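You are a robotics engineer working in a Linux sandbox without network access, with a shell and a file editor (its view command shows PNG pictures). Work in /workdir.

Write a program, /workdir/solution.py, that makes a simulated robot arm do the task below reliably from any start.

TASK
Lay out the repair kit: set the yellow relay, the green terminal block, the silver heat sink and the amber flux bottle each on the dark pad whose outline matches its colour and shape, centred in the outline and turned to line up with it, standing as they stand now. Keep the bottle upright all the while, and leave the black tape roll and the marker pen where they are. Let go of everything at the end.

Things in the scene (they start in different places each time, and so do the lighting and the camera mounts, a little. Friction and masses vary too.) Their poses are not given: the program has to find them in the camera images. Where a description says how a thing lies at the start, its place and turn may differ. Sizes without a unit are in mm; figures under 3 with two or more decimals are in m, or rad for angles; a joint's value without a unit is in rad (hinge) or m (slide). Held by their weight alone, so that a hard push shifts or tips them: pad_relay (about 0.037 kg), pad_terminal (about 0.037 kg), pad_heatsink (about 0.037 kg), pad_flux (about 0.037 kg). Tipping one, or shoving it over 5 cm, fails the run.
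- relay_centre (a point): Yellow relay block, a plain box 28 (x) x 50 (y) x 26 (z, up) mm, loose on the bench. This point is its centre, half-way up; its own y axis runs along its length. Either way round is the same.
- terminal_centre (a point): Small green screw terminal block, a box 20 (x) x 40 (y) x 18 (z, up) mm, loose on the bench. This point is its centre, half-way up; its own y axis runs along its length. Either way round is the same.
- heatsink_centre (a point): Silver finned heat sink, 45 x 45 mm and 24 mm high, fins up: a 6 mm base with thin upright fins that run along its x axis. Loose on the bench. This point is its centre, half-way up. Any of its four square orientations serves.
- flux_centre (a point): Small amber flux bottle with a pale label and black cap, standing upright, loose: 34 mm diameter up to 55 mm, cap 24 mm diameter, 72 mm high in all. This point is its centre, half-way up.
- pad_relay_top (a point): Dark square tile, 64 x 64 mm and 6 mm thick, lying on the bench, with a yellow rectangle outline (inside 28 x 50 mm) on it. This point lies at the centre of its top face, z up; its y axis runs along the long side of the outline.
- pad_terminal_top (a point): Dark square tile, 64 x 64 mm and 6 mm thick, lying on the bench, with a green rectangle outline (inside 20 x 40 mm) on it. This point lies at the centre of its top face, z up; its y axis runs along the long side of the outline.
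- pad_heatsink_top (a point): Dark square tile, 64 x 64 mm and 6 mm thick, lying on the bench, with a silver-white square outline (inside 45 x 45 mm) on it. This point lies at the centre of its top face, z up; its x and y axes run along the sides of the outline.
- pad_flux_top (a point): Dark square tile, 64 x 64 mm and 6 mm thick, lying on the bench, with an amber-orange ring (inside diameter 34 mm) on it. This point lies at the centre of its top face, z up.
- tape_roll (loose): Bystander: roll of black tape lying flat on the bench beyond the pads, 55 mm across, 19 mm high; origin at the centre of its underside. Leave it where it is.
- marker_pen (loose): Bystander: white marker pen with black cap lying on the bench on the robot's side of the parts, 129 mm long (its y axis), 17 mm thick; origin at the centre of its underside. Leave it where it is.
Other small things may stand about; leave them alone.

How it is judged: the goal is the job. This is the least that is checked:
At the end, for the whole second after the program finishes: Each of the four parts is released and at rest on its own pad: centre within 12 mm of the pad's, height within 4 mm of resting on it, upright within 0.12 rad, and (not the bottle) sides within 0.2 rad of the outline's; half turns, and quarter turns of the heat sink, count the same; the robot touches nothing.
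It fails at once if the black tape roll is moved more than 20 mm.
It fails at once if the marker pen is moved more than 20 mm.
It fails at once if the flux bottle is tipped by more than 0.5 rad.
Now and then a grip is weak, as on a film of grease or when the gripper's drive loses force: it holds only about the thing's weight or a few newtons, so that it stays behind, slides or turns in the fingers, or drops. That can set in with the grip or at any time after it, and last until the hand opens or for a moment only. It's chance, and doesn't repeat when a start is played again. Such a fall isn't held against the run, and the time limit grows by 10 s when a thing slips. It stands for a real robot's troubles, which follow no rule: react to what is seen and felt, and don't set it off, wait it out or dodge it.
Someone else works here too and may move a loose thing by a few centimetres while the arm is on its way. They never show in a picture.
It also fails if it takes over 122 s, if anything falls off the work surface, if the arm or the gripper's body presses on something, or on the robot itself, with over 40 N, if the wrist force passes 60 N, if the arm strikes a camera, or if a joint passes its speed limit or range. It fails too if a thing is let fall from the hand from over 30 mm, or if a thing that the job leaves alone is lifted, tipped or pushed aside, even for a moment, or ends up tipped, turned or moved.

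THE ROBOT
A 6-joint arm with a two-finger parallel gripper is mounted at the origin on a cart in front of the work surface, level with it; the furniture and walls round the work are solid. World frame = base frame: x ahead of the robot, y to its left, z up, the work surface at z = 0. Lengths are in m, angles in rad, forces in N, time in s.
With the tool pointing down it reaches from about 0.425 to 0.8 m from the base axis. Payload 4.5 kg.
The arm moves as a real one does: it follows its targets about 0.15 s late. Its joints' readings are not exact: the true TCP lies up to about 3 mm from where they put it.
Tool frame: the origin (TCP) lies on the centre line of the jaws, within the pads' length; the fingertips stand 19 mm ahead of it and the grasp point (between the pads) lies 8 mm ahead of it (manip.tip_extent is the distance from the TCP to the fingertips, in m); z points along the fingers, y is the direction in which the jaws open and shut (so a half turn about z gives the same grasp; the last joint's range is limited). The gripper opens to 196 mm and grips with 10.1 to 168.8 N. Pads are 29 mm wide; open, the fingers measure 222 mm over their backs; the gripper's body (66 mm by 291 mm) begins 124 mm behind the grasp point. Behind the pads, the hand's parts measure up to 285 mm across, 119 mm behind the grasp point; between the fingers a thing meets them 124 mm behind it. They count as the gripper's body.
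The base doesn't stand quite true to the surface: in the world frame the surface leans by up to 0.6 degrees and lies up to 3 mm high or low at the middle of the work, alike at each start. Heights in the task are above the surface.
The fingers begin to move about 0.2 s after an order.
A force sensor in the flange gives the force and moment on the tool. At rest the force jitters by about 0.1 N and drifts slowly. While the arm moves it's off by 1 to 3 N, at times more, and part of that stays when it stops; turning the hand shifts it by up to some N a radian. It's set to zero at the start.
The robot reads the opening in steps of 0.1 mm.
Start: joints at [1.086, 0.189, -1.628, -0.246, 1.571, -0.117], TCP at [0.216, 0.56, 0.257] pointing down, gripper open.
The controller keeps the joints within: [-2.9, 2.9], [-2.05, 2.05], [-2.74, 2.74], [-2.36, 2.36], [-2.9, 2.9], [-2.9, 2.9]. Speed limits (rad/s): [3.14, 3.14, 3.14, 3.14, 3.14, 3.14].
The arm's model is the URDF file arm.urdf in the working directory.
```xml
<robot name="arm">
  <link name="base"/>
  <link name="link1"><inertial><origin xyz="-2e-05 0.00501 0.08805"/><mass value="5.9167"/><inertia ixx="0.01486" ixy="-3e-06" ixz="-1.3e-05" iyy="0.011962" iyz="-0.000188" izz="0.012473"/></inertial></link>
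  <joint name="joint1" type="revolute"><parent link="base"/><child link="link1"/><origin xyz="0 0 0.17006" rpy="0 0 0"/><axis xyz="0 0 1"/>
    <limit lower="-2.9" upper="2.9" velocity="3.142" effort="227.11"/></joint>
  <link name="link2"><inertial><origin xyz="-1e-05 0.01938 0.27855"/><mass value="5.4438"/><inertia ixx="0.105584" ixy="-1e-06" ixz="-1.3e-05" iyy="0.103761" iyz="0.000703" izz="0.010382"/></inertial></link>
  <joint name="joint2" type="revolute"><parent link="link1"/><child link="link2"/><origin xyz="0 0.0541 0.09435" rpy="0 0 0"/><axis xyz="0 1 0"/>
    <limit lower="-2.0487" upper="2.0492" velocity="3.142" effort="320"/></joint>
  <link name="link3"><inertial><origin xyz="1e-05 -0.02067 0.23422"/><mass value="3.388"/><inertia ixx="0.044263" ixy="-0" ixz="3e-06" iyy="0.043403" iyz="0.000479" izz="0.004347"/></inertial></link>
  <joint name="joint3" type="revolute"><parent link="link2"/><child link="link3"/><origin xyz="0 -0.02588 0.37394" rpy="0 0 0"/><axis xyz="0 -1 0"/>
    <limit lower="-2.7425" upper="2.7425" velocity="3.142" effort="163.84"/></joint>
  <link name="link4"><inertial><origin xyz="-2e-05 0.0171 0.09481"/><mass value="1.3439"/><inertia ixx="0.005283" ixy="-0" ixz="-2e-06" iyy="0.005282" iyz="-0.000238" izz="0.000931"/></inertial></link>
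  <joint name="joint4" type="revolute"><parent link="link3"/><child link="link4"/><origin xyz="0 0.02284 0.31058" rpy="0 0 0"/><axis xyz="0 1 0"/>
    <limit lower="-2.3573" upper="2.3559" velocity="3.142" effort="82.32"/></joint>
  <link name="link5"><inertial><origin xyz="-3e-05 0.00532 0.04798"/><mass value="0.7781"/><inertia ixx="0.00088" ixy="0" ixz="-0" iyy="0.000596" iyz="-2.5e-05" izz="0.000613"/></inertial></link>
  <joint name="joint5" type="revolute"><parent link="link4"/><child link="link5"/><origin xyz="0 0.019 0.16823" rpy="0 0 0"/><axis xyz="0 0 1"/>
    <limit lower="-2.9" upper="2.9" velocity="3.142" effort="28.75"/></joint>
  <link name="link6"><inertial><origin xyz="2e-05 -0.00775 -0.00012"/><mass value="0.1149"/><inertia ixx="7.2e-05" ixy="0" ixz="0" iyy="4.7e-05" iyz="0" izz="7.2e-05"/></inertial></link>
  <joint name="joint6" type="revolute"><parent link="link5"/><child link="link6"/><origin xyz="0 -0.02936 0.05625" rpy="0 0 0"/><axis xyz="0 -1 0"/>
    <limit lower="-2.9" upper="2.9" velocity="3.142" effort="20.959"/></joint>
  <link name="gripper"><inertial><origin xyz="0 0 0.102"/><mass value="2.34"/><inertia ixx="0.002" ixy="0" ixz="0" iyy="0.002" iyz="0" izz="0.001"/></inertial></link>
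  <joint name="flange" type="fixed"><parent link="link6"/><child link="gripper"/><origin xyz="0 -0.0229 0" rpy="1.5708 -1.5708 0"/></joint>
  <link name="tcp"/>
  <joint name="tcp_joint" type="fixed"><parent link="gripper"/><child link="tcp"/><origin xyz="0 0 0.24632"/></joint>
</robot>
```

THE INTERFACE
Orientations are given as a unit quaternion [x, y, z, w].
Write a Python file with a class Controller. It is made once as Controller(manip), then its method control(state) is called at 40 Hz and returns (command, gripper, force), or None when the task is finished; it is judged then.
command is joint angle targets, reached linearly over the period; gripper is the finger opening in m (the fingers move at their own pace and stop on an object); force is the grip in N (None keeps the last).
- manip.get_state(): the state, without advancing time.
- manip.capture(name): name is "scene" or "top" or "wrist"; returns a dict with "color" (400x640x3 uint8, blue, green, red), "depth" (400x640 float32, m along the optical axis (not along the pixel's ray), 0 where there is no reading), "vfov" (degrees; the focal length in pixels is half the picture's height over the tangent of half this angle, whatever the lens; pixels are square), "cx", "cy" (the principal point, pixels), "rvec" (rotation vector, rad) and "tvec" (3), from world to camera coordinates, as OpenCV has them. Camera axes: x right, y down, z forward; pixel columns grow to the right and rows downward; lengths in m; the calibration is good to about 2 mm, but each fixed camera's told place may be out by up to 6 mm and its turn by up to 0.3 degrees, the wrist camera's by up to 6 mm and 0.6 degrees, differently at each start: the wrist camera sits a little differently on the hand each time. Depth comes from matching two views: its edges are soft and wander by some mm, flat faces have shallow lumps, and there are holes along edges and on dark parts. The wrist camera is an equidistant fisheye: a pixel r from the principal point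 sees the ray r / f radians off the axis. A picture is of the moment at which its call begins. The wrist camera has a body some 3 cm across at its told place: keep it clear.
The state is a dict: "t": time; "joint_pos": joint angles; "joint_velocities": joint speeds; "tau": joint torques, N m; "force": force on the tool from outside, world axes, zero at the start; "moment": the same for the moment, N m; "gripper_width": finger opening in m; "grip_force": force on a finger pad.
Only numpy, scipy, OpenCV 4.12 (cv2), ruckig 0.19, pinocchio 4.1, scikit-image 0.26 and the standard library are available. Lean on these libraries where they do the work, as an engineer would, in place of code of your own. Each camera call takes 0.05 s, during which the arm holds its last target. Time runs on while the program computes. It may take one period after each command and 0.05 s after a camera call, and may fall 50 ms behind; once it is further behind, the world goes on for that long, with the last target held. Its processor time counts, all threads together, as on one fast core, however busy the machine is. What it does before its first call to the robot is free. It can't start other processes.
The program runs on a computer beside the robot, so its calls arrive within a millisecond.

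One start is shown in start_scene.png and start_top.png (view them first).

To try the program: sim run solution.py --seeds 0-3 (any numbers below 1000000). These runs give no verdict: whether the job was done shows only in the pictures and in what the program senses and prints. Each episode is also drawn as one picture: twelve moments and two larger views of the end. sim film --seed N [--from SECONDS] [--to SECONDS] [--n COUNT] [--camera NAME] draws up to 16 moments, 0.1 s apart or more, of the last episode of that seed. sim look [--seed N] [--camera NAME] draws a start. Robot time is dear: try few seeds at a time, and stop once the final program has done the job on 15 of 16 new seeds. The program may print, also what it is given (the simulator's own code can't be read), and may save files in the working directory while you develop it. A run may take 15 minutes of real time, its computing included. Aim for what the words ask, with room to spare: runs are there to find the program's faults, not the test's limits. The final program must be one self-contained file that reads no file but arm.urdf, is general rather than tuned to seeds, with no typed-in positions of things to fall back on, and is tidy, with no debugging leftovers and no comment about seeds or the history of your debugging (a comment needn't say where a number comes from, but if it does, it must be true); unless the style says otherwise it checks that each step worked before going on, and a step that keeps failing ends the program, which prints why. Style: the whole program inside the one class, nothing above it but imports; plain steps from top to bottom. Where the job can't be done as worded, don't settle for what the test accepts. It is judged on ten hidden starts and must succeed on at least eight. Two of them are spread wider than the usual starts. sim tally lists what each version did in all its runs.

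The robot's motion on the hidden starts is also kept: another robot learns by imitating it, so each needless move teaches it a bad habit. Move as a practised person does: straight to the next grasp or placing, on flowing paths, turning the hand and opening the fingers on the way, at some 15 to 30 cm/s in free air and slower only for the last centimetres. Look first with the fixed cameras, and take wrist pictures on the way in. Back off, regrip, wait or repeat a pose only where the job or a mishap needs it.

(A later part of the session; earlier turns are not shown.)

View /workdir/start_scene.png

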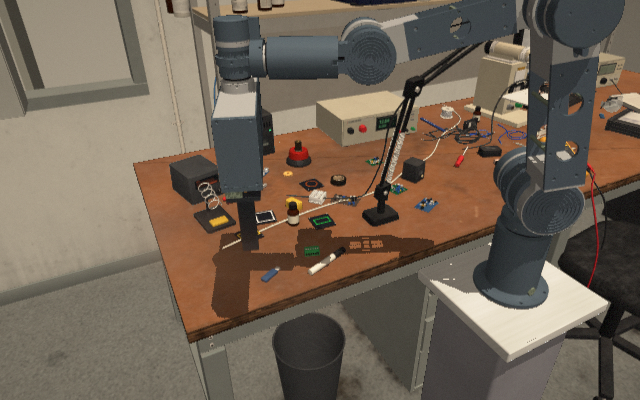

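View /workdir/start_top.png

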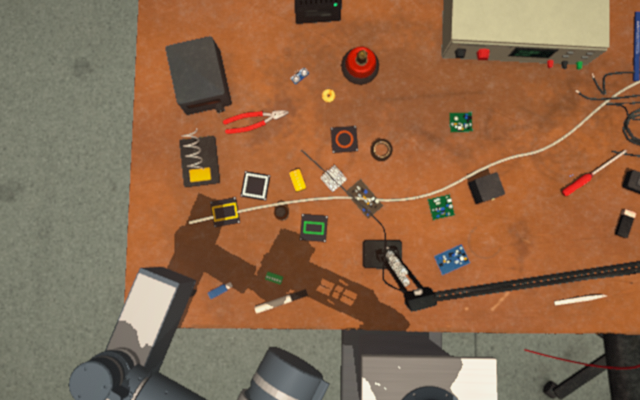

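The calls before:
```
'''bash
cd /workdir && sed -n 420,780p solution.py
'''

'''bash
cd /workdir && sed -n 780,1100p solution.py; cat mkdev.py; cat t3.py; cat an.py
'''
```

```text

    def crowding(self, gaps):
        """The cost, in seconds, put on passing this close to something."""
        return (np.maximum(self.GOOD_GAP - gaps, 0) / 0.006) ** 3

    # ------------------------------------------------------------------ planning grasps

    def tip_drop(self, lean):
        """How far the fingers' lowest corner is below the TCP."""
        return self.manip.tip_extent * np.cos(lean) + self.FINGER_HALF_WIDTH * np.sin(lean)

    def grasps(self, part):
        """The ways to hold a part, and for each the hand's turns (from the part's yaw) that give it."""
        rows = []
        for axis in range(2 if part.turn == np.pi else 1):
            for lean in self.LEANS:
                for off_centre in (0.0, 0.008) if part.turn and lean > 0.85 else (0.0,):
                    rows.append((axis, lean, 0.008 * np.sin(lean) + off_centre, 0.6 * axis + lean + 100 * off_centre))
        axis, lean, shift, cost = np.array(rows).T
        return SimpleNamespace(
            lean=lean, shift=shift, cost=cost, width=part.size[axis.astype(int)],
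            tip_height=np.full(len(rows), self.TIP_GAP if part.turn else 0.022),
            turns=(1 - axis[:, None]) * np.pi / 2 + np.arange(0, 2 * np.pi - 0.01, part.turn or np.pi / 12))

    @staticmethod
    def subset(grasps, rows):
        return SimpleNamespace(**{name: values[rows] for name, values in vars(grasps).items()})

    def hand_poses(self, part, place, grasps, turns):
        """The hand's poses for the given grasps and turns when the part stands at `place`."""
        yaw = np.zeros(len(grasps.lean)) + place[3] + turns
        return np.stack([place[0] + grasps.shift * np.cos(yaw), place[1] + grasps.shift * np.sin(yaw),
                         place[2] + grasps.tip_height + self.tip_drop(grasps.lean), yaw, grasps.lean], -1)

    def held_shape(self, part, grasp):
        """The held part as a box in the tool frame: centre, half sizes, turn."""
        lean, width = grasp.lean[0], grasp.width[0]
        turn = Rotation.from_euler("y", lean).as_matrix()
        centre = turn @ (-grasp.shift[0], 0, grasp.tip_height[0] + self.tip_drop(lean) - part.size[2] / 2)
        return centre, np.array([part.size[:2].sum() - width, width, part.size[2]]) / 2, turn

    def rate_grasps(self, part, place, grasps, room):
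        """Poses, joints and costs of every grasp and turn at a place: alone, and for each other part's two places."""
        shape = grasps.turns.shape
        each = self.subset(grasps, np.repeat(np.arange(shape[0]), shape[1]))
        turns = self.wrap(place[3] + grasps.turns.ravel() - np.arctan2(place[1], place[0]), 2 * np.pi)
        turns += np.arctan2(place[1], place[0]) - place[3]
        poses = self.hand_poses(part, place, each, turns)
        joints, usable = self.solve_joints(poses)
        lifted, can_lift = self.solve_joints(poses + (0, 0, 0.03 if part.turn else 0.07, 0, 0))
        usable &= can_lift
        pads = [self.points_of(other.pad, other.pad.place) for other in self.parts if not self.is_over(place, other.pad)]
        groups = [self.low_obstacles, self.tall_obstacles, np.vstack(pads)]
        for other in self.parts:
            groups += [self.points_of(other, spot)[:0 if other is part else None]
                       for spot in (other.place, self.resting_place(other.pad))]
        gaps = np.zeros((len(groups), len(poses)))
        opening = each.width[usable] + room
        gaps[:, usable] = self.gaps(joints[usable], opening, groups)
        gaps[:2, usable] = np.minimum(gaps[:2, usable], self.gaps(lifted[usable], opening, groups[:2]))
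        gaps[2] *= 2
        costs = np.where(gaps < self.LEAST_GAP, np.inf, self.crowding(gaps)).reshape(-1, *shape)
        return SimpleNamespace(poses=poses.reshape(*shape, 5), joints=joints.reshape(*shape, 6),
                               turns=turns.reshape(shape), fixed=costs[:3].sum(0),
                               others=costs[3:].reshape(len(self.parts), 2, *shape))

    def rate_pad(self, part, grasps):
        """Rates the grasps at the part's pad. Only if the arm cannot line the part up safely is it skewed a little."""
        options = []
        for part.pad.skew in (0.0, 0.05, -0.05, 0.1, -0.1) if part.turn else (0.0,):
            put = self.rate_grasps(part, self.resting_place(part.pad), grasps, self.RELEASE_ROOM)
            options.append((put.fixed.min() + 40 * abs(part.pad.skew), part.pad.skew, put))
            if options[0][0] < 4:
                break
        _, part.pad.skew, put = min(options, key=lambda option: option[0])
        return put

    @staticmethod
    def resting_place(goal):
        return goal.place + (0, 0, goal.size[2], goal.skew)

    def best_transfer(self, grasps, pick, put, placed, pose, joints):
        """Cost, grasp, and turns at both ends of the cheapest transfer once the parts in `placed` have gone."""
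        state = np.arange(len(placed)), np.array(placed, int)
        pick_cost = pick.fixed + pick.others[state].sum(0) + self.travel_time(pose, joints, pick.poses, pick.joints)
        put_cost = put.fixed + put.others[state].sum(0)
        if not hasattr(put, "carry"):
            put.carry = self.travel_time(pick.poses[:, :, None], pick.joints[:, :, None],
                                         put.poses[:, None], put.joints[:, None])
        total = grasps.cost[:, None, None] + pick_cost[:, :, None] + put_cost[:, None] + put.carry
        best = np.unravel_index(total.argmin(), total.shape)
        return total[best], best, pick_cost.min() + put_cost.min()

    def plan_step(self, waiting):
        """Finds the best order for the parts still waiting, and returns the first transfer of it."""
        options = {}
        for part in waiting:
            grasps = self.grasps(part)
            pick = self.rate_grasps(part, part.place, grasps, self.JAW_ROOM)
            options[part.name] = grasps, pick, self.rate_pad(part, grasps)
        plans = []
        for order in itertools.permutations(waiting):
            pose, joints, placed, total = self.pose, self.state["joint_pos"], [False] * len(self.parts), 0.0
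            for count, part in enumerate(order):
                grasps, pick, put = options[part.name]
                cost, (row, _, col), apart = self.best_transfer(grasps, pick, put, placed, pose, joints)
                if np.isfinite(cost):
                    pose, joints = put.poses[row, col], put.joints[row, col]
                total += min(cost, apart + self.REGRASP_COST, 1000.0 - 100 * count)
                placed[list(self.PARTS).index(part.name)] = True
            plans.append((total, order[0]))
        for part in {part.name: part for _, part in sorted(plans, key=lambda plan: plan[0])}.values():
            step = self.plan_transfer(part, *options[part.name])
            if step:
                return step
        raise RuntimeError("the arm cannot move the " + " or the ".join(options) + " without hitting something")

    def plan_transfer(self, part, grasps, pick, put):
        """The cheapest transfer of a part for which there are clear paths: to its pad, or else to a stopover."""
        now = [False] * len(self.parts), self.pose, self.state["joint_pos"]
        for _ in range(8):
            cost, best, apart = self.best_transfer(grasps, pick, put, *now)
            if not np.isfinite(apart):
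                return None
            goal, there = part.pad, put
            if cost > apart + self.REGRASP_COST:
                goal, there, best = self.plan_stopover(part, grasps, pick, put, now)
                if not goal:
                    return None
            row, pick_col, put_col = best
            step = SimpleNamespace(part=part, goal=goal, grasp=self.subset(grasps, [row]), sag=0.0,
                                   pick_turn=pick.turns[row, pick_col], put_turn=there.turns[row, put_col])
            step.path = self.path_to_part(step)
            if step.path and self.path_to_goal(step, pick.poses[row, pick_col]):
                return step
            pick.fixed[row, pick_col] = np.inf
        return None

    def bare_spot(self, part, place):
        """A goal on the bench itself."""
        spot = self.new_thing(part.name, (0, 0, 0), part.turn)
        spot.place[:] = place
        return spot

    def plan_stopover(self, part, grasps, pick, put, now):
        """Finds a free spot on the bench where the part can be gripped afresh in a way that suits its pad."""
        taken = np.vstack([self.low_obstacles] + [self.points_of(thing, thing.place) for thing in self.things if thing is not part])
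        spots = part.place[:2] + np.mgrid[-7:8, -7:8].reshape(2, -1).T * 0.03
        room = cKDTree(taken[:, :2]).query(spots)[0]
        spots = spots[(room > np.hypot(*part.size[:2]) / 2 + 0.015) & self.on_bench(*spots.T)]
        detour = 1.2 * np.linalg.norm(spots - part.place[:2], axis=1) + np.linalg.norm(spots - part.pad.place[:2], axis=1)
        put_cost = put.fixed + put.others[:, 0].sum(0) + grasps.cost[:, None]
        rows = np.argsort(put_cost.min(1))[:3]
        few, found = self.subset(grasps, rows), []
        for spot, turn in itertools.product(spots[np.argsort(detour)], (0.0, 0.5) if part.turn else (0.0,)):
            goal = self.bare_spot(part, np.r_[spot, self.bench_z, part.pad.place[3] + turn])
            again = self.rate_grasps(part, goal.place, few, self.JAW_ROOM)
            second = ((again.fixed + again.others[:, 0].sum(0)).min(1) + put_cost[rows].min(1)).min()
            if np.isfinite(second):
                there = self.rate_grasps(part, goal.place, grasps, self.JAW_ROOM)
                first, best, _ = self.best_transfer(grasps, pick, there, *now)
                if np.isfinite(first):
                    found.append((first + second, goal, there, best))
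            if len(found) == 5:
                break
        return min(found, key=lambda option: option[0], default=(None,) * 4)[1:]

    # ------------------------------------------------------------------ obstacles

    def map_obstacles(self, top, wrist):
        """Keeps as points whatever stands on the bench besides the robot, the parts and the pads."""
        half, step = 0.44, 0.004
        color, seen = self.rectify(top, self.work_middle, self.bench_z + 0.005, half, step)
        ticks = (np.arange(len(color)) - len(color) // 2) * step
        cells = self.work_middle + np.dstack(np.meshgrid(ticks, ticks, indexing="ij"))
        height = cv2.medianBlur(np.nan_to_num(seen[..., 2] - self.bench_z).astype(np.float32), 3)
        beside_bench = cv2.morphologyEx((height < -0.04).astype(np.uint8), cv2.MORPH_OPEN, np.ones((3, 3)))
        self.bench_cells = 1 - cv2.dilate(beside_bench, np.ones(self.window(0.07, step))), step

        # Low things show better in colour than in depth. Loose wires are too thin to count.
        clutter = (self.colour_classes(color).brown < 0.7) | (height > 0.012)
        clutter = remove_small_holes(clutter & ~self.is_known(cells, 0.007), max_size=100)
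        clutter = cv2.morphologyEx(clutter.astype(np.uint8), cv2.MORPH_OPEN, np.ones((3, 3)))
        clutter &= 1 - cv2.dilate((np.abs(height) > 0.13).astype(np.uint8), np.ones(self.window(0.02, step)))
        relief = clutter * np.clip(1.3 * height, 0.006, 0.03)

        cloud = np.vstack([self.raised_points(view) for view in (top, wrist)])
        cloud = cloud[(np.abs(cloud[:, :2] - self.work_middle) < half).all(1)]
        is_tall = cloud[:, 2] > self.bench_z + 0.13
        tall, middling = cloud[is_tall], cloud[~is_tall & ~self.is_known(cloud[:, :2], 0.015)]
        away = (tall - top.pose[:3, 3]) / np.linalg.norm(tall - top.pose[:3, 3], axis=1, keepdims=True)
        tall = np.vstack([tall + away * hidden for hidden in (0.0, 0.02, 0.045)])
        _, kept = np.unique(np.floor(tall / 0.006) @ (1e6, 1e3, 1), return_index=True)
        self.tall_obstacles = tall[kept]

        # Depth makes thin things look too low, so they are given the height of their highest neighbour.
        standing = np.zeros_like(height)
        rows, cols = np.rint((middling[:, :2] - cells[0, 0]) / step).astype(int).T
        np.maximum.at(standing, (rows, cols), middling[:, 2] - self.bench_z)
        solid = cv2.dilate(standing, np.ones((5, 5))) > 0
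        relief = np.maximum(relief, solid * (cv2.dilate(standing, np.ones(self.window(0.08, step))) + 0.015))
        relief, cells = cv2.dilate(relief, np.ones((2, 2)))[1::2, 1::2], cells[1::2, 1::2] - step / 2
        rim = relief > cv2.erode(relief, np.ones((3, 3))) + 0.03
        layers = [np.c_[cells[where], self.bench_z + share * relief[where]]
                  for where, share in ((relief > 0, 1.0), (rim, 0.75), (rim, 0.5), (rim, 0.25))]
        self.low_obstacles = np.vstack(layers)

    def raised_points(self, view):
        """The points of a picture that are well above the bench and are not the robot."""
        hand = view.fisheye & (view.depth > 0) & (view.depth < 0.28)
        rows, cols = np.nonzero((view.depth > 0) & ~hand)
        cloud = self.cloud(view, (view.depth > 0) & ~hand)
        raised = cloud[:, 2] > self.bench_z + 0.035
        rows, cols, cloud = rows[raised], cols[raised], cloud[raised]
        robot = hand.astype(np.uint8)
        shapes = self.shapes(view.joints[None], view.opening)
        robot[rows, cols] = np.min([self.distances(*shape, cloud)[0] for shape in shapes], 0) < 0.03
        beyond_base = np.hypot(*cloud[:, :2].T) > 0.15
        return cloud[(cv2.dilate(robot, np.ones((15, 15)))[rows, cols] == 0) & beyond_base]

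    def on_bench(self, x, y):
        """Whether places are well inside the bench's edges and within the arm's reach."""
        cells, step = self.bench_cells
        row, col = (np.clip(np.rint((value - middle) / step).astype(int) + len(cells) // 2, 0, len(cells) - 1)
                    for value, middle in zip((x, y), self.work_middle))
        return (cells[row, col] > 0) & self.in_reach(x, y)

    def in_reach(self, x, y):
        return (np.hypot(x, y) > self.REACH[0]) & (np.hypot(x, y) < self.REACH[1])

    def is_known(self, places, margin):
        """Which places on the bench are taken by a part or a pad."""
        known = np.zeros(places.shape[:-1], bool)
        for thing in self.things:
            local = (places - thing.place[:2]) @ Rotation.from_euler("z", thing.place[3]).as_matrix()[:2, :2]
            known |= (np.abs(local) < thing.size[:2] / 2 + margin + (0 if thing.turn else 0.006)).all(-1)
        return known

    def is_over(self, place, pad):
        return np.hypot(*(place - pad.place)[:2]) < 0.045

    def points_of(self, thing, place):
        """Points on the sides and top of a part or pad standing at `place`."""
        ring = self.footprint(*thing.size[:2] / 2, place[3], thing.turn == 0)[::2 if thing.turn == 0 else 1]
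        if thing.turn:
            ring = np.linspace(ring, np.roll(ring, 1, 0), 5, endpoint=False).reshape(-1, 2)
        top = thing.size[2]
        levels = [(1.0, z) for z in np.arange(top, 0.005, -0.015)] + [(0.5, top)]
        return np.vstack([np.c_[ring * scale, np.full(len(ring), z)] for scale, z in levels]) + place[:3]

    def shapes(self, joints, opening, held=None):
        """The robot's boxes and cylinders for rows of joint angles: centres, axes, half sizes, kind."""
        frames = np.empty((len(joints), 4, 4, 4))
        for row, q in zip(frames, joints):
            row[0] = self.tool_frame(q)
            row[1:] = [self.data.oMi[joint].homogeneous for joint in (2, 3, 4)]
        opening = np.broadcast_to(opening, len(joints))[:, None]
        listed = [(joint - 1, centre, half, "cylinder" if is_round else "arm")
                  for joint, centre, half, is_round in self.ARM_SHAPES]
        listed += [(0, centre, half, "hand") for centre, half in self.HAND_SHAPES]
        listed.append((0, (0, 0, -0.113), (0.026, 0.045, 0.006) + opening * (0, 0.5, 0), "hand"))
        for side in (1, -1):
            listed.append((0, (0, 0, -0.045) + (opening + self.FINGER_THICKNESS) * (0, side / 2, 0),
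                           (self.FINGER_HALF_WIDTH, self.FINGER_THICKNESS / 2, 0.045 + self.manip.tip_extent), "finger"))
        if held:
            listed.append((0, held[0], held[1], "held"))
        for frame, centre, half, kind in listed:
            axes = frames[:, frame, :3, :3]
            centre = frames[:, frame, :3, 3] + (axes @ np.broadcast_to(centre, (len(joints), 3))[..., None])[..., 0]
            yield centre, axes @ held[2] if kind == "held" else axes, np.broadcast_to(half, centre.shape), kind

    @staticmethod
    def distances(centre, axes, half, kind, points):
        """Distances from points to a shape in each of its poses; 0 inside it."""
        local = (axes.transpose(0, 2, 1).reshape(-1, 3).astype(np.float32) @ points.T.astype(np.float32))
        local = local.reshape(len(axes), 3, -1)
        local -= (centre[:, None] @ axes).transpose(0, 2, 1).astype(np.float32)
        if kind == "cylinder":
            local[:, 0], local[:, 2] = np.sqrt(local[:, 0] ** 2 + local[:, 2] ** 2), 0
        local = np.maximum(np.abs(local) - half[..., None].astype(np.float32), 0)
        return np.sqrt(np.einsum("ijk,ijk->ik", local, local))

    def gaps(self, joints, opening, groups, held=None):
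        """The robot's least distance to each group of points, per row of joints.

        The bench counts with the first group. The second holds the tall things, whose corners
        the depth pictures round off.
        """
        far = self.GOOD_GAP + self.ROUNDING
        gaps = np.full((len(groups), len(joints)), far)
        if not len(joints):
            return gaps
        points = np.vstack([np.reshape(group, (-1, 3)) for group in groups]).astype(np.float32)
        owner = np.repeat(np.arange(len(groups)), [len(group) for group in groups])
        above_bench = far
        for centre, axes, half, kind in self.shapes(joints, opening, held):
            extent = (np.abs(axes) @ half[..., None])[..., 0]
            if kind not in ("finger", "held"):
                above_bench = np.minimum(above_bench, centre[:, 2] - extent[:, 2] - self.bench_z)
            near = np.nonzero(((points > (centre - extent).min(0) - far) & (points < (centre + extent).max(0) + far)).all(1))[0]
            if len(near):
                present, starts = np.unique(owner[near], return_index=True)
                least = np.minimum.reduceat(self.distances(centre, axes, half, kind, points[near]), starts, 1)
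                gaps[present] = np.minimum(gaps[present], least.T)
        gaps[0] = np.minimum(gaps[0] + self.PADDING, above_bench)
        gaps[1] -= self.ROUNDING
        return gaps

    # ------------------------------------------------------------------ cameras

    def take_picture(self, camera):
        state, shot = self.manip.get_state(), self.manip.capture(camera)
        correction, depth_scale = self.corrections[camera]
        told = np.eye(4)
        told[:3, :3] = Rotation.from_rotvec(np.ravel(shot["rvec"])).as_matrix()
        told[:3, 3] = np.ravel(shot["tvec"])
        return SimpleNamespace(
            color=shot["color"], depth=shot["depth"] * np.float32(depth_scale),
            pose=np.linalg.inv(told) @ correction, fisheye=camera == "wrist",
            focal=len(shot["depth"]) / 2 / np.tan(np.radians(shot["vfov"]) / 2),
            centre=np.array([shot["cx"], shot["cy"]]), joints=state["joint_pos"], opening=state["gripper_width"])

    @staticmethod
    def rays(view, rows, cols):
        """Rays of unit depth through pixels, in the camera's frame."""
        xy = (np.stack([cols, rows], -1) - view.centre) / view.focal
        if view.fisheye:
            angle = np.linalg.norm(xy, axis=-1, keepdims=True) + 1e-9
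            xy = xy * np.tan(angle) / angle
        return np.concatenate([xy, np.ones_like(xy[..., :1])], -1)

    def cloud(self, view, mask):
        """World points of the masked pixels."""
        rows, cols = np.nonzero(mask)
        points = self.rays(view, rows, cols) * view.depth[rows, cols, None]
        return points @ view.pose[:3, :3].T + view.pose[:3, 3]

    @staticmethod
    def rectify(view, middle, z, half, step):
        """Resamples a picture on a level square, rows along x: colour, and the point seen in each cell."""
        ticks = np.arange(-round(half / step), round(half / step) + 1, dtype=np.float32) * np.float32(step)
        eye, turn = view.pose[:3, 3].astype(np.float32), view.pose[:3, :3].astype(np.float32)
        ray = np.empty((len(ticks), len(ticks), 3), np.float32)
        ray[..., 0], ray[..., 1] = ticks[:, None] + middle[0] - eye[0], ticks + middle[1] - eye[1]
        ray[..., 2] = z - eye[2]
        x, y, depth = cv2.split(cv2.transform(ray, turn.T))
        depth = np.maximum(depth, 1e-3)
        radius = np.hypot(x, y) + 1e-9
        zoom = np.float32(view.focal) * (np.arctan2(radius, depth) / radius if view.fisheye else 1 / depth)
        u, v = x * zoom + np.float32(view.centre[0]), y * zoom + np.float32(view.centre[1])
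        seen = cv2.remap(view.depth, u, v, cv2.INTER_NEAREST)
        points = eye + ray * np.where(seen > 0, seen / depth, np.nan)[..., None]
        return cv2.remap(view.color, u, v, cv2.INTER_LINEAR), points

    def calibrate_wrist(self, view):
        """Finds the wrist camera's true mounting and depth scale from its view of the open hand."""
        told = np.linalg.inv(self.tool_frame(self.state["joint_pos"])) @ view.pose
        half_open = self.state["gripper_width"] / 2
        rows, cols = np.nonzero((cv2.erode(view.depth, np.ones((3, 3))) > 0.055) & (view.depth < 0.28))
        keep = (view.depth[rows, cols] > 0.13) | (np.arange(len(rows)) % 40 == 0)
        points = self.rays(view, rows[keep], cols[keep]) * view.depth[rows[keep], cols[keep], None]
```

```text
        points = self.rays(view, rows[keep], cols[keep]) * view.depth[rows[keep], cols[keep], None]

        smooth = cv2.GaussianBlur(view.color.astype(np.float32), (5, 3), 0)
        cols = np.arange(view.depth.shape[1])[:, None]
        rows = np.argmax((view.depth > 0) & (view.depth < 0.125), 0)[:, None] + np.arange(-7, 4)
        sharpest = np.abs(smooth[rows + 1, cols] - smooth[rows - 1, cols]).sum(2).argmax(1)
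        edge_rays = self.rays(view, rows[cols[:, 0], sharpest], cols[:, 0])

        def mounting(error):
            frame = np.eye(4)
            frame[:3, :3] = Rotation.from_rotvec(error[3:6]).as_matrix() @ told[:3, :3]
            frame[:3, 3] = told[:3, 3] + error[:3]
            return frame

        def on_hand(error):
            frame = mounting(error)
            along = edge_rays @ frame[:3, :3].T
            edge = frame[:3, 3] + along * (self.BODY_FACE_X - frame[0, 3]) / along[:, :1]
            x, y, z = ((1 + error[6]) * points @ frame[:3, :3].T + frame[:3, 3]).T
            return x, np.abs(y) - half_open, z, edge[:, 1], edge[:, 2] - self.BODY_EDGE_Z

        def misfit(error, body, jaw, side, rim):
            x, gap, _, _, edge_z = on_hand(error)
            return np.r_[x[body] - self.BODY_FACE_X, gap[jaw], x[side] - self.FINGER_FACE_X, edge_z[rim]]

        error = np.zeros(7)
        for slack in (0.009, 0.002):
            x, gap, z, edge_y, edge_z = on_hand(error)
            body = (z < -0.14) & (gap < 0.025)
            jaw = (np.abs(z + 0.02) < 0.025) & (x < self.FINGER_FACE_X - 0.002 - slack) & (np.abs(gap) < slack)
            side = (np.abs(z + 0.037) < 0.037) & (gap > 2 * slack) & (np.abs(x - self.FINGER_FACE_X) < slack)
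            rim = (np.abs(edge_y) < 0.06) & (np.abs(edge_z) < 0.02)
            error = least_squares(misfit, error, args=(body, jaw, side, rim), loss="soft_l1",
                                  f_scale=0.0005, x_scale=[1, 1, 1, 5, 5, 5, 5], ftol=1e-4).x
        if np.abs(error[:3]).max() > 0.012 or np.abs(error[3:]).max() > 0.025:
            raise RuntimeError("the wrist camera does not see the hand where it should be")
        self.correct("wrist", view, np.linalg.inv(told) @ mounting(error), 1 + error[6])

    def calibrate_top(self, top, wrist):
        """Makes the top camera agree with the wrist camera about where the bench and its things are."""
        middle, step, reach = top.pose[:2, 3] - top.pose[:2, 2] * top.pose[2, 3] / top.pose[2, 2], 0.002, 10
        color, points = self.rectify(wrist, middle, 0.0, 0.36, step)
        flat = np.abs(points[..., 2]) < 0.016
        bench_z = np.median(points[flat, 2])
        _, top_points = self.rectify(top, middle, 0.0, 0.36, step)
        too_high = np.nanmedian(top_points[..., 2]) - bench_z
        flat = cv2.morphologyEx(flat.astype(np.uint8), cv2.MORPH_CLOSE, np.ones((3, 3)))
        flat = cv2.erode(flat, np.ones((5, 5)))

        def detail(view):
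            image = np.log(self.rectify(view, middle, bench_z + 0.005, 0.36, step)[0] + np.float32(20))
            return cv2.GaussianBlur(image, (0, 0), 1) - cv2.GaussianBlur(image, (0, 0), 3)

        pattern = (detail(wrist) * flat[..., None])[reach:-reach, reach:-reach]
        fit = cv2.matchTemplate(detail(top), pattern, cv2.TM_CCORR)
        shift = (reach - self.peak(fit)) * step
        correction = np.eye(4)
        correction[:3, 3] = np.r_[shift, 0] @ top.pose[:3, :3]
        self.correct("top", top, correction, 1 + too_high / top.pose[2, 3])
        self.bench_z, self.work_middle = float(bench_z), middle

    def correct(self, camera, view, correction, depth_scale):
        self.corrections[camera] = correction, depth_scale
        view.pose, view.depth = view.pose @ correction, view.depth * np.float32(depth_scale)

    @staticmethod
    def peak(scores):
        """Row and column of the highest score, to a fraction of a cell."""
        row, col = np.unravel_index(scores.argmax(), scores.shape)
        around = np.pad(scores, 1, "edge")[row:row + 3, col:col + 3]
        return np.array([row, col]) + [0.5 * (c - a) / (2 * b - a - c + 1e-9) for a, b, c in (around[:, 1], around[1])]

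    # ------------------------------------------------------------------ finding things

    def find_from_above(self, view, thing):
        thing.place[2] = self.bench_z
        match = self.locate(view, thing, self.work_middle, 0.34, self.in_reach)
        if match.score * match.share < 0.45:
            raise RuntimeError(f"the {thing.name}{' pad' if thing.outline else ''} is nowhere to be seen")
        thing.place[[0, 1, 3]] = *match.xy, match.yaw
        thing.weight, thing.misses = 0.0, 0

    def observe(self, view, things):
        """Updates the places of those things that a wrist picture shows."""
        for thing in things:
            eye = view.pose[:3, 3] - thing.place[:3]
            distance = np.linalg.norm(eye)
            if distance > 0.42 or eye[2] < 0.3 * distance:
                continue
            if thing.outline and any(self.is_over(part.place, thing) for part in self.parts):
                continue
            bench = self.bench_height(view, thing.place[:2])
            if bench is None:
                continue
            on_pad = not thing.outline and any(self.is_over(thing.place, part.pad) for part in self.parts)
            trial = SimpleNamespace(**{**vars(thing), "place": thing.place.copy()})
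            trial.place[2] = bench + on_pad * self.PAD_SIZE[2]
            yaws = thing.place[3] + (np.linspace(-0.18, 0.18, 7) if thing.turn else np.zeros(1))
            match = self.match(view, trial, thing.place[:2], 0.008, 0.001, yaws)
            if match.share < (0.65 if thing.turn or thing.outline else 0.85):
                continue
            was_in_full_view = match.share > 0.9
            if match.score < 0.6 or np.abs(match.xy - thing.place[:2]).max() > 0.007 or abs(match.yaw - thing.place[3]) > 0.16:
                match = self.locate(view, trial, thing.place[:2], 0.065)
                if match.score < 0.6 or match.share < 0.8:
                    thing.misses += was_in_full_view
                    continue
            xy = match.xy if thing.outline else self.fit_sides(view, trial, match)
            place = np.r_[xy, trial.place[2], thing.place[3] + self.wrap(match.yaw - thing.place[3], thing.turn)]
            if np.hypot(*(place - thing.place)[:2]) > 0.005 or abs(place[3] - thing.place[3]) > 0.12:
                thing.weight = 0.0
            weight = (match.share * eye[2] / distance ** 2) ** 3
            thing.weight = 0.5 * thing.weight + weight
            thing.place += (place - thing.place) * weight / thing.weight
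            thing.misses = 0

    def bench_height(self, view, middle):
        """The height of the bare bench around a place, or None if too little of it shows."""
        color, points = self.rectify(view, middle, self.bench_z, 0.08, 0.004)
        bare = (self.colour_classes(color).brown > 0.9) & (np.abs(points[..., 2] - self.bench_z) < 0.008)
        return np.median(points[bare, 2]) if bare.sum() > 100 else None

    def pixels_of(self, view, part):
        """Rows and columns of pixels well inside the image of a part that stands between the fingers."""
        mask = (view.depth > 0.15) & (view.depth < 0.28)
        mask[:, :280] = mask[:, 400:] = mask[:150] = False
        points = self.cloud(view, mask)
        tool = self.tool_frame(view.joints)
        inside = (np.abs((points - tool[:3, 3]) @ tool[:3, 1]) < view.opening / 2 - 0.002)
        inside &= (np.hypot(*(points - part.place[:3]).T[:2]) < 0.035) & (points[:, 2] > part.place[2] + 0.005)
        mask[mask] = inside
        mask = cv2.morphologyEx(mask.astype(np.uint8), cv2.MORPH_CLOSE, np.ones((3, 3)))
        return np.nonzero(cv2.erode(mask, np.ones((5, 5))) & (view.depth > 0))

    @staticmethod
    def ramp(value, low, high):
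        return np.clip((value - low) / (high - low), 0, 1)

    def colour_classes(self, color):
        """How much each pixel is of each colour, from 0 to 1. Shadows change little but `light`."""
        hue, saturation, value = cv2.split(cv2.cvtColor(color.astype(np.float32), cv2.COLOR_BGR2HSV))
        saturation, ramp = saturation * 1.1 * value / (value + 20), self.ramp
        return SimpleNamespace(
            brown=ramp(saturation, 0.22, 0.42) * ramp(hue, 42, 32),
            yellow=ramp(saturation, 0.18, 0.36) * ramp(hue, 32, 42) * ramp(hue, 85, 70),
            green=ramp(saturation, 0.12, 0.28) * ramp(hue, 60, 90) * ramp(hue, 185, 170),
            grey=ramp(saturation, 0.42, 0.22), light=np.log(value + 10))

    def evidence(self, view, thing, middle, half, step):
        """A level map of where the picture shows the thing (+1), something else (-1) or can't tell (0)."""
        floor, top = thing.place[2], thing.size[2]
        color, points = self.rectify(view, middle, floor + self.map_height(view, thing), half, step)
        height = points[..., 2] - floor
        c = self.colour_classes(color)
        own = {"relay": c.yellow, "terminal": c.green, "heat sink": c.grey, "bottle": c.brown}[thing.name]
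        if thing.outline:
            if thing.name == "heat sink":
                own = own * self.ramp(c.light - cv2.blur(c.light, self.window(0.009, step)), 0, 0.2)
            found = 2 * own - 1
        elif view.fisheye:
            raised = self.ramp(height, 0.4 * top, 0.6 * top)
            if thing.name != "bottle":
                raised *= cv2.dilate(own, np.ones(self.window(0.004, step)))
            if thing.name == "heat sink":
                raised = cv2.morphologyEx(np.nan_to_num(raised), cv2.MORPH_CLOSE, np.ones(self.window(0.003, step)))
            found = np.nan_to_num(2 * raised - 1)
        elif thing.name == "bottle":
            dark = self.ramp(cv2.blur(c.light, self.window(0.05, step)) - c.light, 0.3, 0.7)
            found = dark + np.nan_to_num(self.ramp(height, 0.2 * top, 0.5 * top), nan=0.5) - 1
        else:
            found = own - c.brown
        hidden = (height > top + (0.008 if view.fisheye else 0.025)) | ~color.any(2)
        if view.fisheye:
            tool = self.tool_frame(view.joints)
            x, y, z = np.moveaxis((points - tool[:3, 3]) @ tool[:3, :3], 2, 0)
            hidden |= (np.abs(x) < 0.02) & (np.abs(np.abs(y) - view.opening / 2 - 0.008) < 0.007) & (z < 0.02)
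        visible = 1 - cv2.dilate(hidden.astype(np.uint8), np.ones(self.window(0.003, step)))
        return (found * visible).astype(np.float32), visible, points

    @staticmethod
    def window(radius, step):
        return (2 * round(radius / step) + 1,) * 2

    @staticmethod
    def map_height(view, thing):
        """The level at which a thing is looked for: a pad's top, or the middle of what shows of a part."""
        return thing.size[2] * (1.0 if thing.outline else 0.75 if view.fisheye else 0.5)

    @staticmethod
    def footprint(half_x, half_y, yaw, is_round=False):
        """Corners of a turned rectangle, or points on a circle."""
        if is_round:
            angles = np.linspace(0, 2 * np.pi, 24, endpoint=False)
            return half_x * np.c_[np.cos(angles), np.sin(angles)]
        corners = np.array([(1, 1), (-1, 1), (-1, -1), (1, -1)]) * (half_x, half_y)
        return corners @ np.array([[np.cos(yaw), np.sin(yaw)], [-np.sin(yaw), np.cos(yaw)]])

    def template(self, view, thing, middle, yaw, step):
        """What the evidence map should show around the thing: positive on it, negative beside it."""
        is_round, top = thing.turn == 0, thing.size[2]
        if thing.outline:
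            half = np.array(thing.outline) / 2
            shapes = [self.footprint(*(half + 2 * self.OUTLINE_WIDTH if is_round else thing.size[:2] / 2), yaw, is_round),
                      self.footprint(*(half + self.OUTLINE_WIDTH), yaw, is_round), self.footprint(*half, yaw, is_round)]
        else:
            half, eye = thing.size[:2] / 2, view.pose[:3, 3] - (*middle, thing.place[2])
            rings = [(top / 2 if view.fisheye else 0.0, half), (top, half)]
            if is_round:
                rings[1:] = (self.BOTTLE_SHOULDER, half), (top, np.full(2, self.CAP_RADIUS))
            level = self.map_height(view, thing)
            shapes = [np.vstack([eye[:2] + (self.footprint(*(size + grow), yaw, is_round) - eye[:2])
                                 * (eye[2] - level) / (eye[2] - z) for z, size in rings]) for grow in (0.007, 0.0)]
        radius = int(min(np.abs(shapes[0]).max(), 0.08) / step) + 2
        masks = []
        for shape in shapes:
            fine = np.zeros((3 * (2 * radius + 1),) * 2, np.uint8)
            corners = np.rint((shape[:, ::-1] / step + radius) * 48 + 16).astype(np.int32)
            cv2.fillConvexPoly(fine, cv2.convexHull(corners), 255, shift=4)
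            masks.append(cv2.resize(fine, None, fx=1 / 3, fy=1 / 3, interpolation=cv2.INTER_AREA).astype(np.float32))
        on = masks[1] - sum(masks[2:])
        beside = masks[0] - on
        return on / on.sum() / 2 - beside / beside.sum() / 2

    def match(self, view, thing, middle, reach, step, yaws, allowed=None):
        """The best place for the thing within `reach` of `middle`: x, y, yaw, score and share in view."""
        templates = [self.template(view, thing, middle, yaw, step) for yaw in yaws]
        cells = round(reach / step)
        centre = cells + max(map(len, templates)) // 2
        found, visible, points = self.evidence(view, thing, middle, centre * step, step)
        results = []
        for template in templates:
            span = slice(centre - cells - len(template) // 2, centre + cells + len(template) // 2 + 1)
            scores = cv2.matchTemplate(found[span, span], template, cv2.TM_CCORR)
            if allowed is not None:
                ticks = np.arange(-cells, cells + 1) * step
                scores[~allowed(middle[0] + ticks[:, None], middle[1] + ticks)] = -1
            results.append((scores.max(), scores, template, span))
        best = np.array([[result[0] for result in results]])
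        score, scores, template, span = results[best.argmax()]
        cell = self.peak(scores)
        row, col = np.rint(cell).astype(int).clip(0, 2 * cells)
        under = np.s_[row:row + len(template), col:col + len(template)]
        share = max((visible[span, span][under] * np.abs(template)).sum() / np.abs(template).sum(), 1e-3)
        return SimpleNamespace(xy=middle + (cell - cells) * step, score=score / share, share=share, points=points,
                               yaw=np.interp(self.peak(best)[1], np.arange(len(yaws)), yaws))

    def locate(self, view, thing, middle, reach, allowed=None):
        """Searches coarsely over all turns, then finely around the best match."""
        yaws = np.arange(0, thing.turn - 0.01, np.pi / 12) if thing.turn else np.zeros(1)
        rough = self.match(view, thing, middle, reach, 0.0025, yaws, allowed)
        yaws = rough.yaw + np.linspace(-0.18, 0.18, 7) if thing.turn else yaws
        return self.match(view, thing, rough.xy, 0.005, 0.001, yaws)

    def fit_sides(self, view, part, match):
        """Sharpens a part's position with the depth of those sides that face the wrist camera."""
        height = (match.points[..., 2] - part.place[2]) / part.size[2]
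        points, xy = match.points[(height > 0.25) & (height < 0.65)], match.xy
        towards = view.pose[:3, 3] - points
        towards = towards[:, :2] / np.linalg.norm(towards, axis=1, keepdims=True)
        axes = Rotation.from_euler("z", match.yaw).as_matrix()[:2, :2]
        for _ in range(4):
            local = (points[:, :2] - xy) @ axes
            if part.turn:
                beyond = np.abs(local) - part.size[:2] / 2
                gap, normal = beyond.max(1), np.sign(local) * np.eye(2)[beyond.argmax(1)]
            else:
                gap = np.linalg.norm(local, axis=1) - part.size[0] / 2
                normal = local / np.linalg.norm(local, axis=1, keepdims=True)
            normal = normal @ axes.T
            use = ((normal * towards).sum(1) > 0.5) & (np.abs(gap) < 0.15 * part.size[2] + 0.001)
            xy = xy + np.linalg.solve(normal[use].T @ normal[use] + 60 * np.eye(2), normal[use].T @ gap[use])
        return xy

    # ------------------------------------------------------------------ kinematics

    def tool_frame(self, joints):
        pin.framesForwardKinematics(self.model, self.data, np.asarray(joints))
        return self.data.oMf[self.tcp_frame].homogeneous

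    def solve_joints(self, poses):
        """Joint angles for rows of hand poses, elbow up, and which of them are safely within reach."""
        links = [placement.translation for placement in self.model.jointPlacements[1:]]
        shoulder_z, offset = links[0][2] + links[1][2], sum(link[1] for link in links[:5])
        upper, fore, wrist = links[2][2], links[3][2], links[4][2] + links[5][2]
        hand = -links[5][1] + np.linalg.norm(self.model.frames[self.tcp_frame].placement.translation)

        yaw, lean = poses[:, 3], poses[:, 4]
        tool_z = -np.c_[np.sin(lean) * np.cos(yaw), np.sin(lean) * np.sin(yaw), np.cos(lean)]
        tool_x = np.c_[np.cos(lean) * np.cos(yaw), np.cos(lean) * np.sin(yaw), -np.sin(lean)]
        x, y, z = (poses[:, :3] - hand * tool_z).T
        radius = np.sqrt(np.maximum(x ** 2 + y ** 2 - offset ** 2, 1e-6))
        base = np.arctan2(y, x) - np.arctan2(offset, radius)
        outward = np.c_[np.cos(base), np.sin(base), np.zeros(len(base))]
        normal = outward[:, [1, 0, 2]] * (-1, 1, 0)
        pitch = np.arctan2(-tool_z[:, 2], (tool_z * outward).sum(1))
        link = outward * np.sin(pitch)[:, None] + np.cos(pitch)[:, None] * (0, 0, 1)
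        reach, rise = radius - wrist * np.sin(pitch), z - wrist * np.cos(pitch) - shoulder_z
        bend = np.arccos(np.clip((reach ** 2 + rise ** 2 - upper ** 2 - fore ** 2) / (2 * upper * fore), -1, 1))
        shoulder = np.arctan2(reach, rise) - np.arctan2(fore * np.sin(bend), upper + fore * np.cos(bend))
        joints = np.c_[base, shoulder, -bend, pitch - shoulder - bend, np.arccos(-(tool_z * normal).sum(1)),
                       np.arctan2((tool_x * np.cross(tool_z, link)).sum(1), (tool_x * link).sum(1))]
        # These bounds also keep the hand away from the arm, and the arm away from its singular poses.
        inside = (joints > (-2.8, -0.6, -2.5, -1.5, 0.25, -2.75)) & (joints < (2.8, 1.9, -0.2, 1.5, 2.8, 2.75))
        return joints, inside.all(1) & (radius > 0.36)
s=open('solution.py').read()
s+='''
import pickle, time, traceback
Base=Controller
class Controller(Base):
    def __init__(s,m):
        super().__init__(m); s.f=None; s.buf=[]
    def dump(s,*x):
        if s.f.tell()>5e7: s.f=open(s.f.name+'x','wb')
        pickle.dump(x,s.f); s.f.flush()
    def control(s,st):
        t=time.process_time()
        r=super().control(st)
        s.dump('tick',st,s.pose.copy(),s.opening,time.process_time()-t)
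        if r is None:
            s.take_picture('top')
        return r
    def take_picture(s,c):
        v=super().take_picture(c)
        if s.f is None:
            n=int(abs(v.pose[0,3])*1e7)%10**5; s.f=open(f'runs/{n}.pkl','wb'); print('LOG',n)
        s.dump('pic',s.state['t'],c,dict(vars(v),color=cv2.imencode('.png',v.color,[16,0])[1] if 0 else v.color))
        return v
    def observe(s,view,things):
        b=[(t.place.copy(),t.weight) for t in things]
        r=super().observe(view,things)
        s.dump('all',s.state['t'],s.bench_z,[vars(t)|{'pad':0} for t in s.things])
        s.dump('obs',s.state['t'],[(t.name,t.outline is not None,p,t.place.copy(),t.weight!=w,t.misses) for t,(p,w) in zip(things,b)])
        return r
    def plan_step(s,w):
        p=super().plan_step(w); s.last=p
        print('%.1f plan %s%s lean %d w %d'%(s.state['t'],p.part.name,'' if p.goal is p.part.pad else ' STOPOVER',np.degrees(p.grasp.lean[0]),p.grasp.width[0]*1e3),*['%.3f'%v for v in np.r_[p.part.place[[0,1,3]],p.goal.place[[0,1,3]]]])
        return p
    def move(s,*a,**k):
        r=yield from super().move(*a,**k)
        print('   %.2f'%s.state['t'],r,'slip %.1f'%(getattr(s.last,'sag',0)*1e3))
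        return r
'''
open('dev.py','w').write(s)
from off import *
import truth,sys
ERR=[];SH=[]
def setup(i):
    d=load(i);c=solution.Controller(M(d));c.state=dict(d['state']);c.survey();v=c.take_picture('top');SH.append(v.pose[:2,3]-pose(d['top'])[:2,3]);return c
def dry(c,verb=True):
    out=[];n=0;worst=1;T=0
    while (w:=[p for p in c.parts if not c.is_placed(p)]):
        n+=1
        if n>9: raise RuntimeError('loop')
        t=time.process_time();s=c.plan_step(w);t1=time.process_time();p=s.part;g=s.grasp
        a=c.hand_poses(p,p.place,g,s.pick_turn)[0];b=c.hand_poses(p,c.resting_place(s.goal),g,s.put_turn)[0]
        p1=s.path;c.pose=a;t2=time.process_time()
        p2=c.path_to_goal(s,a);c.pose=b;t3=time.process_time();c.opening=g.width[0]+.014
        c.state['joint_pos']=c.solve_joints(b[None])[0][0]
        p.place=c.resting_place(s.goal)+(0,0,0,s.put_turn-s.pick_turn)
        qs=np.vstack([c.solve_joints(P.pose(np.linspace(0,P.end,25)))[0] for P in(p1,p2)]);tc=np.array([truth.clr(q) for q in qs]) if verb else np.ones(1);cl=tc.min()
        if cl<.018: ERR.append((cl,cl-c.gaps(qs[[tc.argmin()]],.05,[c.low_obstacles,c.tall_obstacles])[1,0]))
        worst=min(worst,cl);T+=p1.end+p2.end+1.2
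        out.append('%s%s L%d%s w%d y%d>%d %.1f+%.1fs c%d [%d]'%(p.name[:4],'*'if s.goal is not p.pad else'',np.degrees(g.lean[0]),'o'*int(g.shift[0]>.009),g.width[0]*1e3,np.degrees(a[3]),np.degrees(b[3]),p1.end,p2.end,cl*1e3,(t1-t)*1e3))
    return out,worst,T
if __name__=='__main__':
  for i in range(32):
    t=time.process_time();c=setup(i);t=time.process_time()-t
    if i==0:
        q=np.array([.6,.3,-1.6,-.4,1.2,1.1]);print(truth.ik(truth.hand((.5,.3,.03),1.2,.7)),c.solve_joints(np.array([[.5,.3,.03,1.2,.7]])),t,len(c.low_obstacles))
    if i<2:
        O=np.vstack([c.low_obstacles,c.tall_obstacles])
        from cal import cloud as cl
        w=[d for d in stream('data/dev2.pkl') if d[0]=='over'][0][2]['wrist'];w2=[d for d in stream('data/dev2.pkl') if d[0]=='term'][0][2]['wrist'];P=np.vstack([cl(w,1)[w['depth']>0] for w in(w,w2)]);P=P[(P[:,1]>.5)&(P[:,0]>.55)&(P[:,2]>.02)&(P[:,2]<.2)&(P[:,1]<.7)]+(0,0,0)
        S=np.vstack([np.c_[P[:,:2],P[:,2]+.5,np.ones(len(P))],np.c_[O+(0,0,.5),np.zeros(len(O))][(O[:,1]>.5)&(O[:,0]>.5)],np.c_[O,np.zeros(len(O))]])
        cv2.imwrite(f'o{i}.png',np.hstack([plot(np.c_[O,(O[:,2]>.03)*1+(O[:,2]>.12)],1,0,(-.15,.75),(.1,1.),'',1000,.1)[:,::1],plot(S,0,2,(.1,1.),(-.1,.8),'',1000,.1)]))
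    try: o,w,T=dry(c);print(i,'%.0fs'%T,' | '.join(o))
    except RuntimeError as e: print(i,'FAIL',e)
  E=np.array(ERR)*1e3;print('shift',np.mean(SH,0),'truth',np.sort(E[:,0])[:10],'truth-perceived',E[:,1].mean(),np.sort(E[:,1])[:8])
from u import *
import sys,truth
def ticks(n): 
    L=stream(f'runs/{n}.pkl');return L,[x for x in L if x[0]=='tick']
def graph(n,t0=0,t1=99):
    L,T=ticks(n);t=np.array([x[1]['t'] for x in T]);q=np.array([x[1]['joint_pos'] for x in T]);p=np.array([fk(x)[:3,3] for x in q])
    qd=np.array([x[1]['joint_velocities'] for x in T]);v=np.array([np.linalg.norm(pin.computeFrameJacobian(model,data,a,TCP)[:3]@b) for a,b in zip(q,qd)])
    t1=min(t1,t[-1]);W=1900
    rows=[('speed',v,0,.4),('z',p[:,2],0,.2),('jointspeed',abs(qd).max(1),0,2),('Fz',[x[1]['force'][2] for x in T],-12,12),('width',[x[1]['gripper_width'] for x in T],0,.08),('grip',[x[1]['grip_force'] for x in T],0,60),('lamp',[truth.clr(x) for x in q],0,.04)]
    out=[]
    for name,y,a,b in rows:
        im=np.full((130,W,3),255,'u1')
        for k in range(int(t0),int(t1)+1): x=int((k-t0)/(t1-t0)*W);cv2.line(im,(x,0),(x,130),(220,220,220));cv2.putText(im,str(k),(x,125),0,.35,0)
        for k in range(4): cv2.line(im,(0,int(k*32.5)),(W,int(k*32.5)),(220,220,220) if k else (0,0,0))
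        for x in L:
            if x[0]=='pic': cv2.circle(im,(int((x[1]-t0)/(t1-t0)*W),4),2,(0,0,255),-1)
        cv2.polylines(im,[np.int32(np.c_[(t-t0)/(t1-t0)*W,130-(np.array(y)-a)/(b-a)*130])],0,(200,0,0));cv2.putText(im,f'{name} {a}..{b}',(5,22),0,.5,(0,120,0));out.append(im)
    cv2.imwrite('m.png',np.vstack(out))
def obs(n,t0=0,t1=99):
    for x in stream(f'runs/{n}.pkl'):
        if x[0]=='obs' and t0<=x[1]<=t1: print('%.2f'%x[1],' '.join('%s%s(%s)'%(a[:4],'P'*b,('%.1f %.1f %.1f %.0f'%(*((d-c)[:3]*1e3),np.degrees(d[3]-c[3]))) if e else 'miss%d'%m) for a,b,c,d,e,m in x[2] if e or m))
def pics(n,t0,t1,k=4):
    ims=[]
    for x in stream(f'runs/{n}.pkl'):
        if x[0]=='pic' and t0<=x[1]<=t1:
            im=x[3]['color'][60:300,120:520].copy() if x[2]=='wrist' else x[3]['color'][80:320,120:520].copy();cv2.putText(im,'%.2f'%x[1],(5,232),0,.6,(255,255,255));ims.append(im)
    cv2.imwrite('m2.png',tile(ims,k))
def replay(n,name,t0,t1,pad=False):
    import solution,off
    from types import SimpleNamespace as NS
    c=solution.Controller(off.M(None));c.bench_z=0.;ims=[]
    for x in stream(f'runs/{n}.pkl'):
        if x[0]=='pic':v=NS(**x[3])
        if x[0]=='obs' and t0<=x[1]<=t1:
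            for a,b,p,_,e,m in x[2]:
                if a==name and b==pad:
                    th=[t for t in c.things if t.name==name and bool(t.outline)==pad][0];th.place=p.copy()
                    if p[2]<.003 and c.is_over(p,NS(place=np.zeros(4))):pass
                    r=c.match(v,th,p[:2],.008,.001,p[3]+(np.linspace(-.18,.18,7) if th.turn else np.zeros(1)));w=c.locate(v,th,p[:2],.065)
                    eye=v.pose[:3,3]-p[:3]
                    print('%.2f'%x[1],e,m,p,'d %.2f el %.2f'%(np.linalg.norm(eye),eye[2]/np.linalg.norm(eye)),*['[%.1f %.1f %.2f sc %.2f sh %.2f]'%(*((k.xy-p[:2])*1e3),k.yaw-p[3],k.score,k.share) for k in (r,w)])
                    ims.append(np.vstack([c.rectify(v,p[:2],p[2]+c.map_height(v,th),.08,.0008)[0],cv2.cvtColor(((c.evidence(v,th,p[:2],.08,.0008)[0]+1)*127).astype('u1'),cv2.COLOR_GRAY2BGR)]))
    return tile(ims[:9],9)
```

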